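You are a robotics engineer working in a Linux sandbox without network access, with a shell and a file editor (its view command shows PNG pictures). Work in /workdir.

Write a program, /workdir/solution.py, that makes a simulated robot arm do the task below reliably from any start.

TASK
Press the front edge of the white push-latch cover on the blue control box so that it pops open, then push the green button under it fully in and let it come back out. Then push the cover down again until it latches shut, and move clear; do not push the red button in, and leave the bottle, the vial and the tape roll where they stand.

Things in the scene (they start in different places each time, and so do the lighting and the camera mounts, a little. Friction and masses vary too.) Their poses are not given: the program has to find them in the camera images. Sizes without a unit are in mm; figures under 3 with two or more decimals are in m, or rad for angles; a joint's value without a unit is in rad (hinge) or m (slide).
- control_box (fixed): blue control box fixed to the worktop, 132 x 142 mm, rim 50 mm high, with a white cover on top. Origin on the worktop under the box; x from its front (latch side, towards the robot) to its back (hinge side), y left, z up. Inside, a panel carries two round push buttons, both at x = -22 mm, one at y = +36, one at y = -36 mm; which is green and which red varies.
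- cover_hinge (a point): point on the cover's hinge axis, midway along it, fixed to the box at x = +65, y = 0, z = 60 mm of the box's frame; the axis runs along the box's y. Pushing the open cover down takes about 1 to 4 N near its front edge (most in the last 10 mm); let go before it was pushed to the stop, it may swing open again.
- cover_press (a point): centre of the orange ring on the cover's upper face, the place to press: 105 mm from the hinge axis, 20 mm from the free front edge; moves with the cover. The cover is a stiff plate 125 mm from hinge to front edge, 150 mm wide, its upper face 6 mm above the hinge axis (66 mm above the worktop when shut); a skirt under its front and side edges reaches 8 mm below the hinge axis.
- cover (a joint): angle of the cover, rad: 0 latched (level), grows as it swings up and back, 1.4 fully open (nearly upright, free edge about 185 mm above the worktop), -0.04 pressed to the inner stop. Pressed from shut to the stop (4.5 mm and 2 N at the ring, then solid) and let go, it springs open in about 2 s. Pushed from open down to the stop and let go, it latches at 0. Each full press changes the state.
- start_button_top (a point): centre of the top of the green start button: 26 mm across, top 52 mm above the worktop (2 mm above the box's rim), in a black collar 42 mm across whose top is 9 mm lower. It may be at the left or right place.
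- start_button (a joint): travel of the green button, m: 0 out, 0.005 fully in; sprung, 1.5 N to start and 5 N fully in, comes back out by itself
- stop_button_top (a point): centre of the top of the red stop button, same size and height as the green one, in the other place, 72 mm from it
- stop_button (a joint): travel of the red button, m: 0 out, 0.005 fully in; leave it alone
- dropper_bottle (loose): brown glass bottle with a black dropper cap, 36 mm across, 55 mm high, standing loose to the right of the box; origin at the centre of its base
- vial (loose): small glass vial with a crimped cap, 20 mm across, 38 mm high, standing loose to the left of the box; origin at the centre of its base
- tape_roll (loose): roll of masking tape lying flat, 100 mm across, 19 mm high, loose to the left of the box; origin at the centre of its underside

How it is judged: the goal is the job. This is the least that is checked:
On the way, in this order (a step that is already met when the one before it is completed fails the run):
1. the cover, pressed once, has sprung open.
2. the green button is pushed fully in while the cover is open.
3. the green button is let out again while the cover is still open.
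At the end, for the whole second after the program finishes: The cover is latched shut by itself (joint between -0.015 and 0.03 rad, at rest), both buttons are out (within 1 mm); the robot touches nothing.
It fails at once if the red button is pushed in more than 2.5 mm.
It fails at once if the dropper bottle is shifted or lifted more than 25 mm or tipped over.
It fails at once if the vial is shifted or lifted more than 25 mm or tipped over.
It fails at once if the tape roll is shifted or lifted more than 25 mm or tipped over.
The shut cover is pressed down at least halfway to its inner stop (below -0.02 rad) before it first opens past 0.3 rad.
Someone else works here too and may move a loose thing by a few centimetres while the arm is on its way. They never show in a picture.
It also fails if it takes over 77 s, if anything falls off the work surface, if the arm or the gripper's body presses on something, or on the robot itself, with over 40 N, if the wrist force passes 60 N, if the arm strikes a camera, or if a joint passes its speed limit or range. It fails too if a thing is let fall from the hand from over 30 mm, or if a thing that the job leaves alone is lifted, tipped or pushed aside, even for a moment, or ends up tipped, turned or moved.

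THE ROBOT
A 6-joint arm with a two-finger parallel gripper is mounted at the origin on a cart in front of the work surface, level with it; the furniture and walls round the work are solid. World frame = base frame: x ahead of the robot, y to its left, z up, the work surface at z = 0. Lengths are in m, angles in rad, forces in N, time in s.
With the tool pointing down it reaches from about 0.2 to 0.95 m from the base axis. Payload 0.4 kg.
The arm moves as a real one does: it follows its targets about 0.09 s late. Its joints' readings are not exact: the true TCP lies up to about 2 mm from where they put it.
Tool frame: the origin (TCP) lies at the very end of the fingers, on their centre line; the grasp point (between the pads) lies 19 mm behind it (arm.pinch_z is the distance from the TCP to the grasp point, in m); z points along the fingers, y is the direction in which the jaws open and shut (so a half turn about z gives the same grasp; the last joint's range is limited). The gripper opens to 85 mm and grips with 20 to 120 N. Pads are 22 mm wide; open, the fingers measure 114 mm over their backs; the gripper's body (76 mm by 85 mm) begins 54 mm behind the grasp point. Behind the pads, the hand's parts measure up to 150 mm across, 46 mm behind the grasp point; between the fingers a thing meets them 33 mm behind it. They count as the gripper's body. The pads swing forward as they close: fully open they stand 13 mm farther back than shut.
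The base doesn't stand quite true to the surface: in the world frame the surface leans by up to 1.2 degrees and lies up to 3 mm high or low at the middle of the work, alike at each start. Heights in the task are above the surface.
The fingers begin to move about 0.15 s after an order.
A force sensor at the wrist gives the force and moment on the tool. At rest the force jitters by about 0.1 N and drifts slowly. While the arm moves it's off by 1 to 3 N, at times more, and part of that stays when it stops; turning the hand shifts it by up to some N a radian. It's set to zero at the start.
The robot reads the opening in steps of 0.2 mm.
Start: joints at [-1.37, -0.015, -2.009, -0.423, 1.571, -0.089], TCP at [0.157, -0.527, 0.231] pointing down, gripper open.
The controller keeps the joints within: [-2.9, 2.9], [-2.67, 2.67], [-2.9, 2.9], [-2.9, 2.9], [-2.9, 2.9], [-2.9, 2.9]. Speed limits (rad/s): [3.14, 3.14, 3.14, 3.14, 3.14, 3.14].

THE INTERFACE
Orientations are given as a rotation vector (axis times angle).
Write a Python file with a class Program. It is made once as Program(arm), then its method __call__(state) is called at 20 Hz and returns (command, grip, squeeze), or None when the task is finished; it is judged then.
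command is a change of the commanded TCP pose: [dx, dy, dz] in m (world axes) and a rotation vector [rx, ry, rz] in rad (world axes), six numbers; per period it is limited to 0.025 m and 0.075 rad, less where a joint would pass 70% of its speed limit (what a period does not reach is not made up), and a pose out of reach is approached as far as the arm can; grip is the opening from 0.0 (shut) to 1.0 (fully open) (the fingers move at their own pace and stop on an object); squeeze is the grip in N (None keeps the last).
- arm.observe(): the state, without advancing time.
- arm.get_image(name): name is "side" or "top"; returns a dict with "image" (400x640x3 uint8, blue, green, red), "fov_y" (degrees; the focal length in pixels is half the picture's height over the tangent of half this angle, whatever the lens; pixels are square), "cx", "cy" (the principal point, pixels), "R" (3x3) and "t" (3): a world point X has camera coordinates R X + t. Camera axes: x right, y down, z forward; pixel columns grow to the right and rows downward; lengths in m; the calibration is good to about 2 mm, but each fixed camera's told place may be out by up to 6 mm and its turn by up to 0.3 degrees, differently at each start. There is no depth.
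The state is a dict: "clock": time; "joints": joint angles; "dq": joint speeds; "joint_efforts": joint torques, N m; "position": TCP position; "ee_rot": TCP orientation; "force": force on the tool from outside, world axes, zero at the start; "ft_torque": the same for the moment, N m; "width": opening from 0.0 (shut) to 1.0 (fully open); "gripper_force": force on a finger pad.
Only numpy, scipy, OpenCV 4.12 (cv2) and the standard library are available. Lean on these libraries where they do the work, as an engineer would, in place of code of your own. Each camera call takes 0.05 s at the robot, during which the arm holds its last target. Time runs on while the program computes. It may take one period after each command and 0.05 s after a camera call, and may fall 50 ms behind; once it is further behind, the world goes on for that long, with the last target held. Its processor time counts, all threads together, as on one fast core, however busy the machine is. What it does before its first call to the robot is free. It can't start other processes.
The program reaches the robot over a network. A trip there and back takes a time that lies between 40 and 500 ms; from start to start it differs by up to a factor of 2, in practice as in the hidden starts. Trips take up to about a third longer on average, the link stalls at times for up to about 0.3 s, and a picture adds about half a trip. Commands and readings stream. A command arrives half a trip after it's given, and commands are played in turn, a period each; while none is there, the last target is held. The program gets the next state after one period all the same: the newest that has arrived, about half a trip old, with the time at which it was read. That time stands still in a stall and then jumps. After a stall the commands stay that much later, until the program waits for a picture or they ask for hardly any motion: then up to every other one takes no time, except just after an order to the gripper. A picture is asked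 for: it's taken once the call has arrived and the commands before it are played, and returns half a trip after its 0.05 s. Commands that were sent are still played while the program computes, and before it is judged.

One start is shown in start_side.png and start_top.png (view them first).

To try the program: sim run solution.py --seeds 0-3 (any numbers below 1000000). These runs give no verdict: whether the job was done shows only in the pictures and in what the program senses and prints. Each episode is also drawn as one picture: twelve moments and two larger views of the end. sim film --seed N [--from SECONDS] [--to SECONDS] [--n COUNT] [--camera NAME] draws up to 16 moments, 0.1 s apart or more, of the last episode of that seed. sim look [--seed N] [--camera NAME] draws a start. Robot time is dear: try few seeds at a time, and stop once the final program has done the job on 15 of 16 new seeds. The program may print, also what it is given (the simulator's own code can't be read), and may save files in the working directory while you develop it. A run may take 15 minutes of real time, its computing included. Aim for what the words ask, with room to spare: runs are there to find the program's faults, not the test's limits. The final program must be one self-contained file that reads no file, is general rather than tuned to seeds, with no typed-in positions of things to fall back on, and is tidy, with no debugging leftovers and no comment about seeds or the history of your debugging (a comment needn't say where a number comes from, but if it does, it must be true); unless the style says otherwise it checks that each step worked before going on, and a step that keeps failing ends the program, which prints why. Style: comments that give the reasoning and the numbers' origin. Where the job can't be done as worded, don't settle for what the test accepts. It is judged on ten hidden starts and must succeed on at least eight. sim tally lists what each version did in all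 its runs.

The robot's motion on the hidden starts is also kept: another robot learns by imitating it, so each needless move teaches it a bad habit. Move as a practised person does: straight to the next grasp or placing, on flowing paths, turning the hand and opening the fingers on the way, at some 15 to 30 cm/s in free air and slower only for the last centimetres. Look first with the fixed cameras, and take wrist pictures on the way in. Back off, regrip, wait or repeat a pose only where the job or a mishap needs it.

View /workdir/start_side.png

View /workdir/start_top.png

```bash
cd /workdir; ls -la; sim --help; sim run --help; sim look --help; sim film --help; nproc; python3 -V
```

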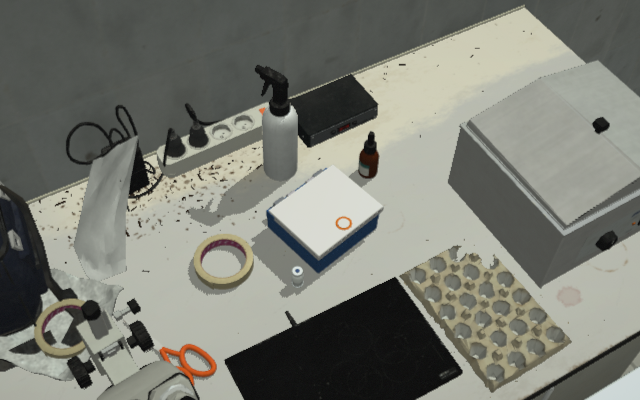

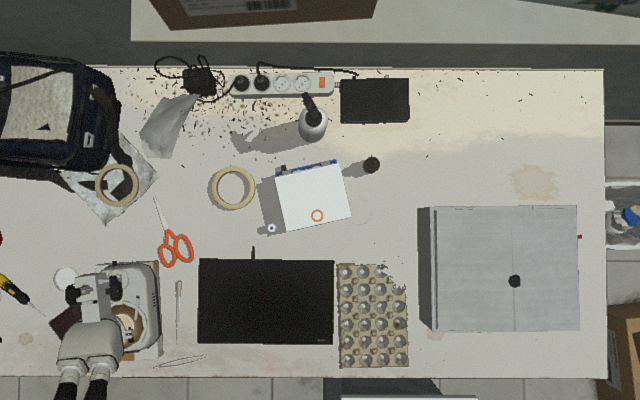

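```text
total 760
drwxr-xr-x  3 agent agent   4096 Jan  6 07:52 .
drwxr-xr-x 23 root  root    4096 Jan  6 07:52 ..
drwxr-xr-x  2 agent agent   4096 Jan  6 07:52 pics
-rw-r--r--  1 agent agent 316301 Jan  1  1970 start_side.png
-rw-r--r--  1 agent agent 444754 Jan  1  1970 start_top.png
usage: sim [-h] {run,look,film,tally} ...

positional arguments:
  {run,look,film,tally}

options:
  -h, --help            show this help message and exit
usage: sim run [-h] [--seeds SEEDS] [--film] program

positional arguments:
  program

options:
  -h, --help     show this help message and exit
  --seeds SEEDS
  --film
usage: sim look [-h] [--seed SEED] [--camera CAMERA]

options:
  -h, --help       show this help message and exit
  --seed SEED
  --camera CAMERA
usage: sim film [-h] [--seed SEED] [--from START] [--to STOP] [--n N]
                [--camera CAMERA]

options:
  -h, --help       show this help message and exit
  --seed SEED
  --from START
  --to STOP
  --n N
  --camera CAMERA
4
Python 3.13.15
```

```bash
cd /workdir; for s in 1 2 3; do sim look --seed $s; done; ls pics; sim tally; python3 -c "import cv2,scipy;print(cv2.__version__)"; pip list 2>/dev/null
```

```text
picture: /workdir/pics/look_1.png
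picture: /workdir/pics/look_2.png
picture: /workdir/pics/look_3.png
look_1.png
look_2.png
look_3.png
no runs yet
4.12.0
```

View /workdir/pics/look_1.png

View /workdir/pics/look_2.png

View /workdir/pics/look_3.png

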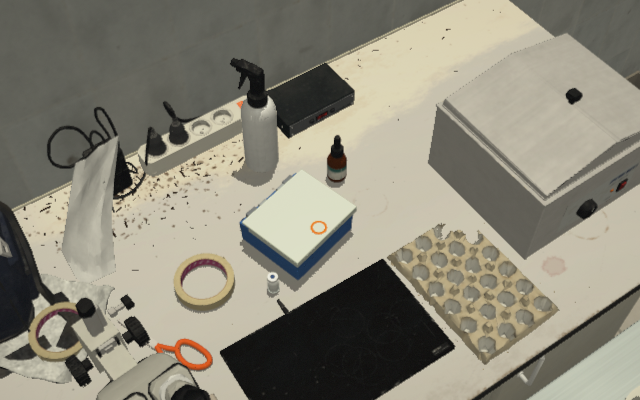

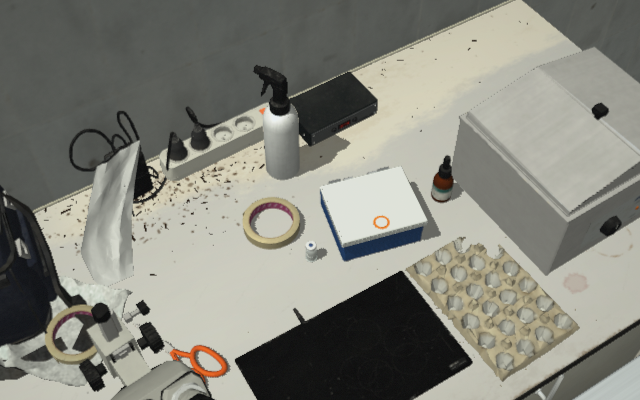

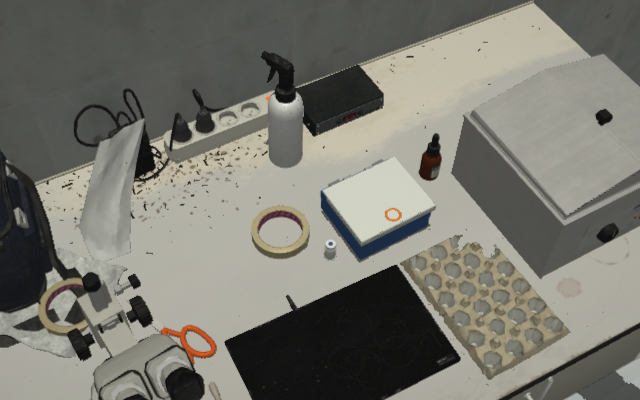

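```bash
cd /workdir; mkdir -p data; cat > grab.py <<'E'
import numpy as np, pickle, time, os
class Program:
    def __init__(s, arm):
        s.arm=arm
    def __call__(s, st):
        a=s.arm
        d={'st':st}
        for n in ('top','side'):
            d[n]=a.get_image(n)
            print(n,a.observe()['clock'],{k:v for k,v in d[n].items() if k!='image'})
        print(st,[x for x in dir(a) if x[0]!='_'],a.pinch_z)
        pickle.dump(d,open('/workdir/data/g%d.pkl'%time.time_ns(),'wb'))
        return None
E
sim run grab.py --seeds 0-7 > g.log; head -60 g.log; ls data pics
```

```text
seed 0: ran (1.82 s)
  peaks (forces smoothed over 0.04 s; joint_speed as a share of its limit): {'wrist_N': 0.02, 'joint_speed': 0.0}
  printed:
    top 0.1917 {'fov_y': 37.07332098583007, 'cx': 309.6236647367901, 'cy': 197.36053219727756, 'R': array([[ 0.002631  , -0.99984896,  0.01717944],
           [-0.9984339 , -0.00358654, -0.05582899],
           [ 0.05588218, -0.01700564, -0.99829254]]), 't': array([0.25253418, 0.62460268, 1.35112212])}
    side 0.45 {'fov_y': 28.358717675018585, 'cx': 317.2911859541164, 'cy': 199.24647800511946, 'R': array([[-0.53847243, -0.84264194, -0.00141463],
           [-0.65800345,  0.42153066, -0.62397385],
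           [ 0.52638284, -0.33506188, -0.78144394]]), 't': array([0.51372723, 0.34040096, 1.13460913])}
    {'clock': 0.0, 'joints': array([-1.37020297, -0.01504737, -2.01219728, -0.41895057,  1.57194767,
           -0.08920567]), 'dq': array([ 0.00106351, -0.00117268, -0.00198168, -0.00057014, -0.00207572,
           -0.00021883]), 'joint_efforts': array([ 2.53980046e-02, -1.69774988e+01,  1.35014173e+01, -2.82995292e+00,
           -7.67523016e-03,  1.23410142e-02]), 'position': array([ 0.15696527, -0.52487517,  0.22871126]), 'ee_rot': array([-2.51426609,  1.87393906,  0.00744826]), 'force': array([0., 0., 0.]), 'ft_torque': array([-3.44680031e-05, -4.84975816e-04,  2.93366915e-04]), 'gripper_force': 0.0, 'width': 0.9996604215456675} ['PlanningError', 'get_image', 'observe', 'pinch_z'] 0.0187
seed 1: ran (1.77 s)
  peaks (forces smoothed over 0.04 s; joint_speed as a share of its limit): {'wrist_N': 0.02, 'joint_speed': 0.0}
  printed:
    top 0.1667 {'fov_y': 37.07332098583007, 'cx': 309.6236647367901, 'cy': 197.36053219727756, 'R': array([[-0.0194059 , -0.99957739,  0.02164386],
           [-0.99932112,  0.01871377, -0.03173483],
           [ 0.03131638, -0.022245  , -0.99926195]]), 't': array([0.24769938, 0.58553044, 1.36281659])}
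    side 0.4083 {'fov_y': 28.358717675018585, 'cx': 317.2911859541164, 'cy': 199.24647800511946, 'R': array([[-0.5545813 , -0.83211203,  0.00539971],
           [-0.66206966,  0.43730293, -0.60862954],
           [ 0.50408665, -0.34110955, -0.79343615]]), 't': array([0.51162525, 0.33591211, 1.16116853])}
    {'clock': 0.0, 'joints': array([-1.37020048, -0.0150451 , -2.01220074, -0.41895304,  1.57194837,
           -0.08919911]), 'dq': array([-5.43943836e-04, -3.95414686e-05, -1.63884310e-03,  3.00556446e-04,
            2.39730880e-03,  1.80940041e-03]), 'joint_efforts': array([  0.03207534, -17.01787656,  13.51665728,  -2.82538009,
             0.02635097,   0.02869865]), 'position': array([ 0.15696657, -0.52487398,  0.22870851]), 'ee_rot': array([-2.51426011,  1.8739426 ,  0.00745138]), 'force': array([0., 0., 0.]), 'ft_torque': array([0.00562115, 0.00374721, 0.00211811]), 'gripper_force': 0.0, 'width': 0.9996604215456675} ['PlanningError', 'get_image', 'observe', 'pinch_z'] 0.0187
seed 2: ran (1.93 s)
  peaks (forces smoothed over 0.04 s; joint_speed as a share of its limit): {'wrist_N': 0.02, 'joint_speed': 0.0}
  printed:
    top 0.2583 {'fov_y': 37.07332098583007, 'cx': 309.6236647367901, 'cy': 197.36053219727756, 'R': array([[-0.0294606 , -0.99950281,  0.01123455],
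           [-0.99812384,  0.02881271, -0.05402425],
           [ 0.05367369, -0.01280506, -0.99847642]]), 't': array([0.2596939 , 0.60070277, 1.3764874 ])}
    side 0.55 {'fov_y': 28.358717675018585, 'cx': 317.2911859541164, 'cy': 199.24647800511946, 'R': array([[-0.51834268, -0.85513586, -0.00797058],
           [-0.67100364,  0.41247336, -0.61613298],
           [ 0.53016506, -0.31401973, -0.78760182]]), 't': array([0.54327396, 0.36297652, 1.13029805])}
    {'clock': 0.0, 'joints': array([-1.37019715, -0.01504501, -2.01219914, -0.4189508 ,  1.57194567,
           -0.08919712]), 'dq': array([-0.00083382, -0.00149084,  0.00182432,  0.00123599,  0.00127098,
           -0.00192805]), 'joint_efforts': array([ 2.55086215e-02, -1.70450190e+01,  1.35002140e+01, -2.83056677e+00,
           -4.88122261e-03, -2.21562053e-02]), 'position': array([ 0.15696778, -0.52487371,  0.22870898]), 'ee_rot': array([-2.51426261,  1.8739418 ,  0.00745508]), 'force': array([0., 0., 0.]), 'ft_torque': array([-8.62909607e-05,  8.16629629e-04,  6.15815056e-04]), 'gripper_force': 0.0, 'width': 0.9996604215456675} ['PlanningError', 'get_image', 'observe', 'pinch_z'] 0.0187
seed 3: ran (1.75 s)
  peaks (forces smoothed over 0.04 s; joint_speed as a share of its limit): {'wrist_N': 0.02, 'joint_speed': 0.0}
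  printed:
    top 0.175 {'fov_y': 37.07332098583007, 'cx': 309.6236647367901, 'cy': 197.36053219727756, 'R': array([[-0.01255585, -0.99984   ,  0.01274106],
           [-0.99915096,  0.01204513, -0.03939885],
           [ 0.03923908, -0.01322493, -0.99914233]]), 't': array([0.24840056, 0.6001553 , 1.37965146])}
    side 0.3833 {'fov_y': 28.358717675018585, 'cx': 317.2911859541164, 'cy': 199.24647800511946, 'R': array([[-0.47395993, -0.87998435,  0.0314567 ],
           [-0.70246287,  0.35632312, -0.61610044],
           [ 0.53095   , -0.31410408, -0.78703922]]), 't': array([0.50610368, 0.38083452, 1.13853358])}
    {'clock': 0.0, 'joints': array([-1.37019955, -0.01504546, -2.01220162, -0.41895108,  1.57195171,
           -0.08920042]), 'dq': array([-0.00121663,  0.00071211,  0.00060052,  0.0016987 , -0.00059671,
           -0.00138218]), 'joint_efforts': array([-2.63165028e-04, -1.70906209e+01,  1.34932770e+01, -2.79602130e+00,
            9.64914001e-03, -4.39149710e-03]), 'position': array([ 0.1569676 , -0.52487294,  0.2287079 ]), 'ee_rot': array([-2.51425887,  1.87393732,  0.00745077]), 'force': array([0., 0., 0.]), 'ft_torque': array([-0.00442522,  0.00069311,  0.00337345]), 'gripper_force': 0.0, 'width': 0.9996604215456675} ['PlanningError', 'get_image', 'observe', 'pinch_z'] 0.0187
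seed 4: ran (1.69 s)
  peaks (forces smoothed over 0.04 s; joint_speed as a share of its limit): {'wrist_N': 0.02, 'joint_speed': 0.0}
  printed:
    top 0.1667 {'fov_y': 37.07332098583007, 'cx': 309.6236647367901, 'cy': 197.36053219727756, 'R': array([[-0.03304472, -0.99920568,  0.02227218],
           [-0.99776799,  0.031687  , -0.05877893],
           [ 0.0580265 , -0.0241648 , -0.99802254]]), 't': array([0.25250311, 0.62047189, 1.3434818 ])}
    side 0.35 {'fov_y': 28.358717675018585, 'cx': 317.2911859541164, 'cy': 199.24647800511946, 'R': array([[-0.51201667, -0.85862052,  0.02469283],
           [-0.67742411,  0.38595587, -0.62620655],
data:
g1799222070980033254.pkl
g1799222071100475081.pkl
g1799222071459233863.pkl
g1799222071971265511.pkl
g1799222083505529345.pkl
g1799222083839664015.pkl
g1799222084475874125.pkl
g1799222085819982852.pkl

pics:
look_1.png
look_2.png
look_3.png
```

```bash
cd /workdir; cat > u.py <<'E'
import numpy as np, pickle, glob, cv2
def load(p='data/g*.pkl'): return [pickle.load(open(f,'rb')) for f in sorted(glob.glob(p))]
def K(c):
    f=200/np.tan(np.radians(c['fov_y'])/2); return np.array([[f,0,c['cx']],[0,f,c['cy']],[0,0,1]])
def proj(c,X):
    p=(np.atleast_2d(X)@c['R'].T+c['t'])@K(c).T; return p[:,:2]/p[:,2:]
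def ray(c,uv): return -c['R'].T@c['t'], c['R'].T@np.linalg.solve(K(c),[uv[0],uv[1],1])
def back(c,uv,z):
    o,d=ray(c,uv); return o+d*(z-o[2])/d[2]
def tri(a,ua,b,ub):
    o1,d1=ray(a,ua);o2,d2=ray(b,ub)
    s=np.linalg.lstsq(np.c_[d1,-d2],o2-o1,rcond=None)[0]
    p,q=o1+s[0]*d1,o2+s[1]*d2
    return (p+q)/2,np.linalg.norm(p-q)
E
python3 - <<'E'
from u import *
D=load()
rows=[]
for d in D:
    r=[]
    for n in('top','side'):
        c=d[n]; u,v=proj(c,[0.6,0.22,0.05])[0].astype(int)
        r.append(cv2.resize(c['image'][v-75:v+75,u-100:u+100],None,fx=2.4,fy=2.4,interpolation=cv2.INTER_CUBIC))
    rows.append(np.hstack(r))
cv2.imwrite('a.png',np.vstack([np.hstack(rows[i:i+2]) for i in (0,2,4,6)]))
t0=cv2.imread('start_top.png')
for d in D: print(np.abs(d['top']['image'].astype(int)-t0).mean(), -d['top']['R'].T@d['top']['t'],-d['side']['R'].T@d['side']['t'])
d=D[0]
cv2.imwrite('b.png',cv2.resize(np.vstack([d['top']['image'],d['side']['image']]),None,fx=2,fy=2,interpolation=cv2.INTER_CUBIC))
E
```

View /workdir/a.png

View /workdir/b.png

```text
26.178419270833334 [0.54726128 0.26695308 1.3750313 ] [-0.07919454  0.67491985  1.1229965 ]
25.214950520833334 [0.54862837 0.25937766 1.39894871] [-0.09710943  0.66728122  1.11478254]
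27.88980859375 [0.53334534 0.25988292 1.40392518] [-0.07408388  0.66979079  1.11819681]
26.753813802083332 [0.54745643 0.2777129  1.37934767] [-0.09662582  0.66956294  1.09976147]
32.5696640625 [0.54947334 0.26510661 1.37167199] [-0.09018077  0.67619837  1.12346709]
25.555994791666667 [0.52369784 0.26576191 1.40150656] [-0.06814763  0.66450554  1.1091104 ]
25.85937890625 [0.53147094 0.2470551  1.40274974] [-0.0939358   0.66488422  1.12407563]
35.4739296875 [0.548603   0.27582608 1.37162112] [-0.09478978  0.65045925  1.0943305 ]
```

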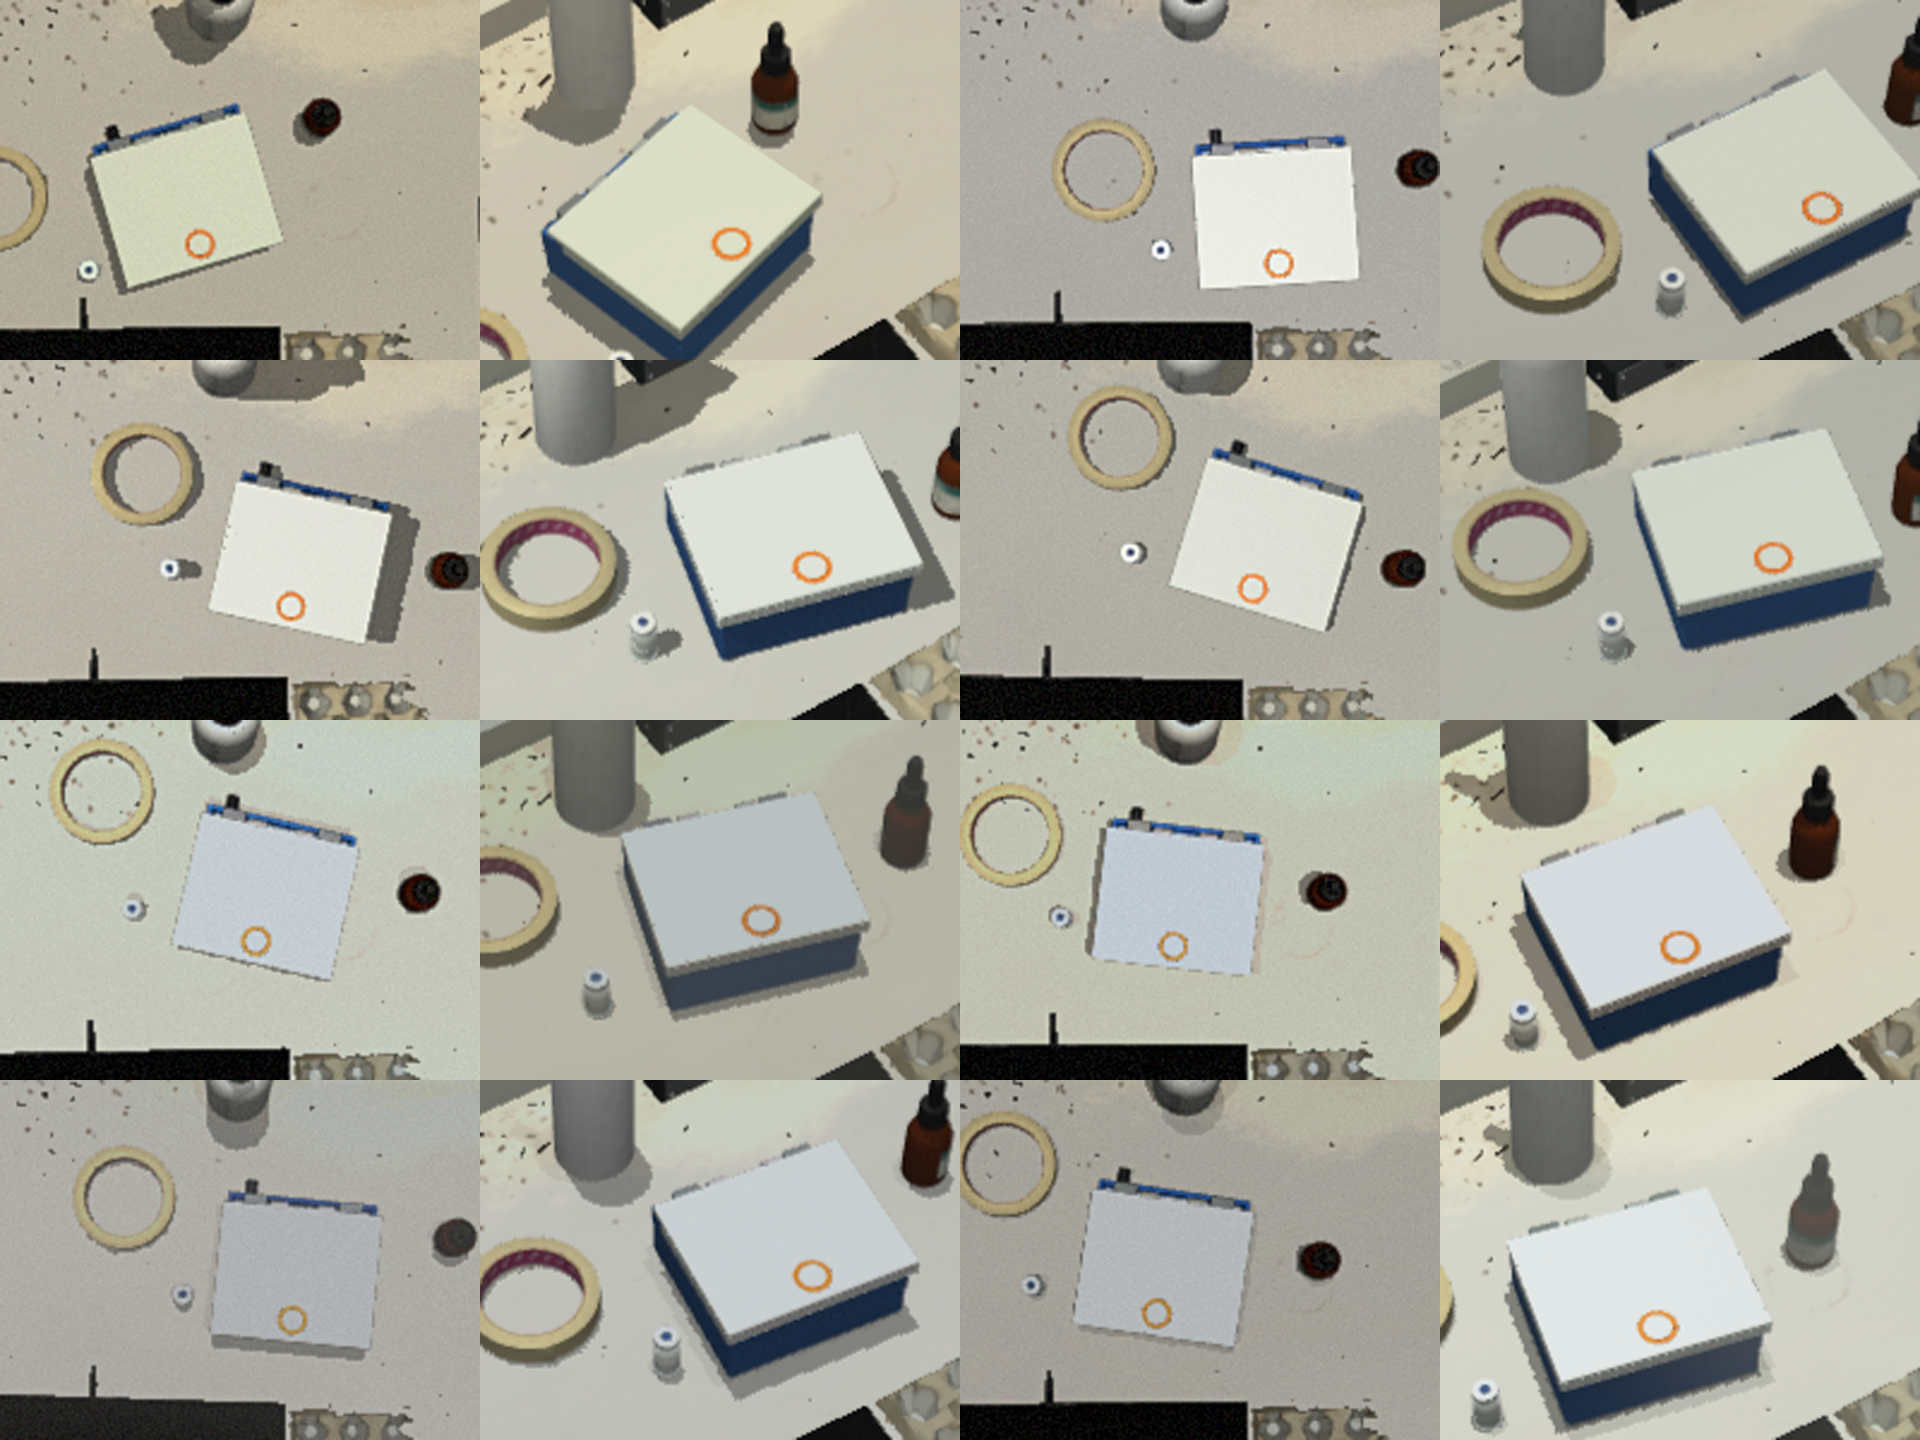

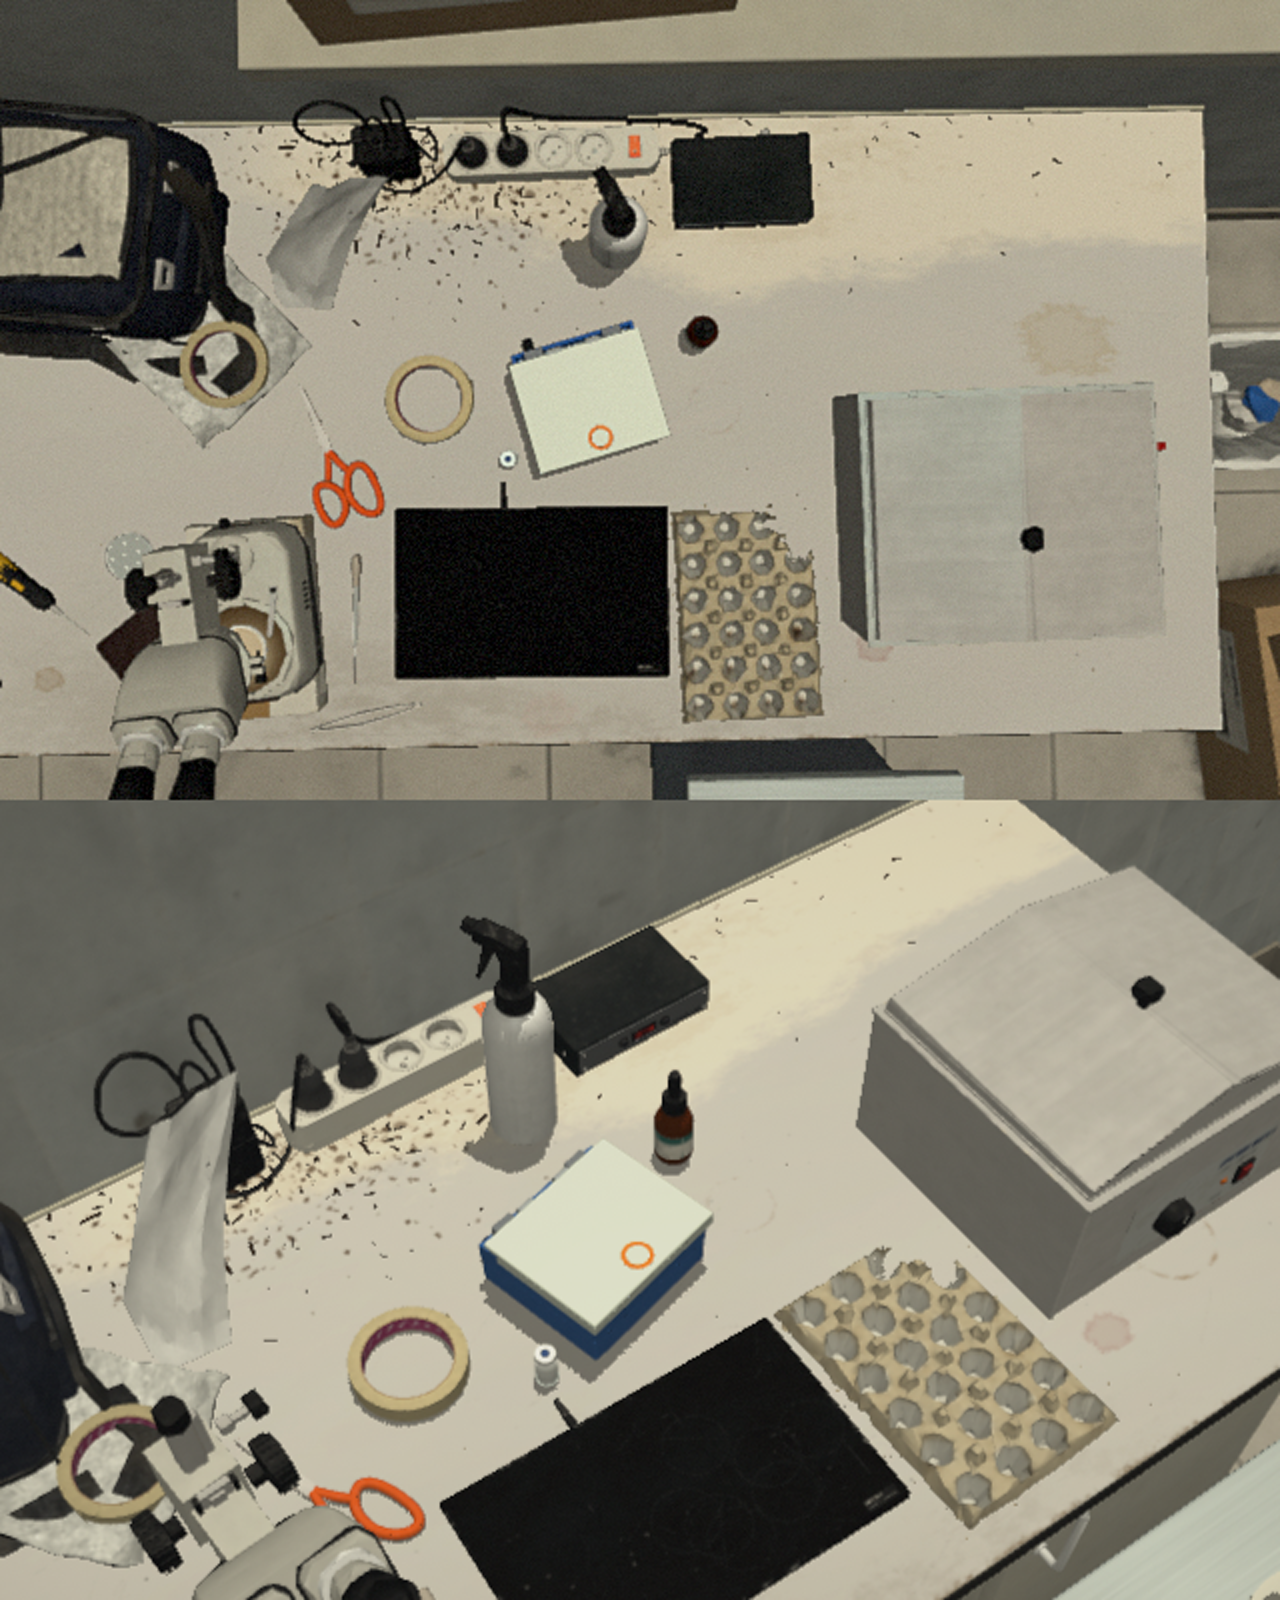

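```bash
cd /workdir; python3 - <<'E'
from u import *
np.set_printoptions(precision=4,suppress=True)
D=load();d=D[0]
def T(n,a,b): print(n,*tri(d['top'],np.array(a)/2-.25,d['side'],(np.array(b)-[0,800])/2-.25))
T('knob',(1032,538),(1148,988))
T('case far-left top',(860,394),(875,1008))
T('case near-left top',(868,643),(1090,1208))
T('case near-left bot',(841,625),(1052,1316))
T('case far right',(1153,383),(1133,868))
T('spray nozzle',(600,172),(466,922))
T('spray head',(620,212),(520,940))
T('spray base',(617,243),(525,1122))
T('ring',(600.5,437),(637,1254.5))
T('dropper',(705,329),(675,1073))
T('micro knob',(224,523),(172,1410))
T('tablet',(667,507),(767,1318))
for d in D:
    uv=[]
    for n in('top','side'):
        c=d[n];im=c['image'].astype(float)
        o=(im[...,2]-im[...,0])
        u,v=proj(c,[0.56,0.22,0.066])[0].astype(int)
        hsv=cv2.cvtColor(c['image'],cv2.COLOR_BGR2HSV)
        m=((hsv[...,0]<22)&(hsv[...,0]>7)&(hsv[...,1]>80)&(hsv[...,2]>130)).astype(np.uint8)
        N,l,s,ce=cv2.connectedComponentsWithStats(m)
        k=[i for i in range(1,N) if 10<=s[i,2]<22 and 10<=s[i,3]<20 and np.hypot(*(ce[i]-[u,v]))<60]
        uv.append(ce[k[0]] if k else None)
    if uv[0] is not None and uv[1] is not None:
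        print(*tri(d['top'],uv[0],d['side'],uv[1]),back(d['top'],uv[0],.066),back(d['side'],uv[1],.066))
E
```

```text
knob [ 0.4362 -0.1536  0.2385] 0.008135705346845986
case far-left top [ 0.5794 -0.005   0.178 ] 0.007175858596953211
case near-left top [ 0.3285 -0.0076  0.1773] 0.009375840775799305
case near-left bot [ 0.3246 -0.0088  0.0342] 0.006460693781093054
case far right [ 0.5843 -0.302   0.1835] 0.008654875468115157
spray nozzle [0.7958 0.2542 0.2388] 0.0052206890779995015
spray head [0.7545 0.2325 0.2405] 0.013142723906924269
spray base [0.7637 0.2329 0.0055] 0.007957641532599433
ring [0.541  0.257  0.0739] 0.00683258463129925
dropper [0.6526 0.1446 0.1216] 0.0076619235821156866
micro knob [0.4774 0.6233 0.2661] 0.030360685767472046
tablet [0.4595 0.1822 0.0206] 0.008434675574616234
[0.5411 0.257  0.0726] 0.006974655510842835 [0.543  0.2599 0.066 ] [0.543  0.2515 0.066 ]
[0.5246 0.1507 0.0657] 0.003149905711393005 [0.5238 0.1494 0.066 ] [0.5252 0.1523 0.066 ]
[0.5404 0.1799 0.0596] 0.006808470106832985 [0.5384 0.1775 0.066 ] [0.5385 0.1857 0.066 ]
[0.5567 0.1719 0.0449] 0.0004408988787985944 [0.5566 0.1738 0.066 ] [0.5435 0.1817 0.066 ]
[0.5633 0.2102 0.0646] 0.000740850442456275 [0.563  0.2099 0.066 ] [0.5626 0.2111 0.066 ]
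[0.56   0.2477 0.0622] 0.0010090070546481345 [0.5596 0.2473 0.066 ] [0.558  0.2496 0.066 ]
[0.5489 0.1749 0.0641] 0.0053099081264232585 [0.5474 0.1729 0.066 ] [0.5492 0.178  0.066 ]
[0.5542 0.263  0.0571] 0.00296793395607392 [0.5534 0.2618 0.066 ] [0.5493 0.2676 0.066 ]
```

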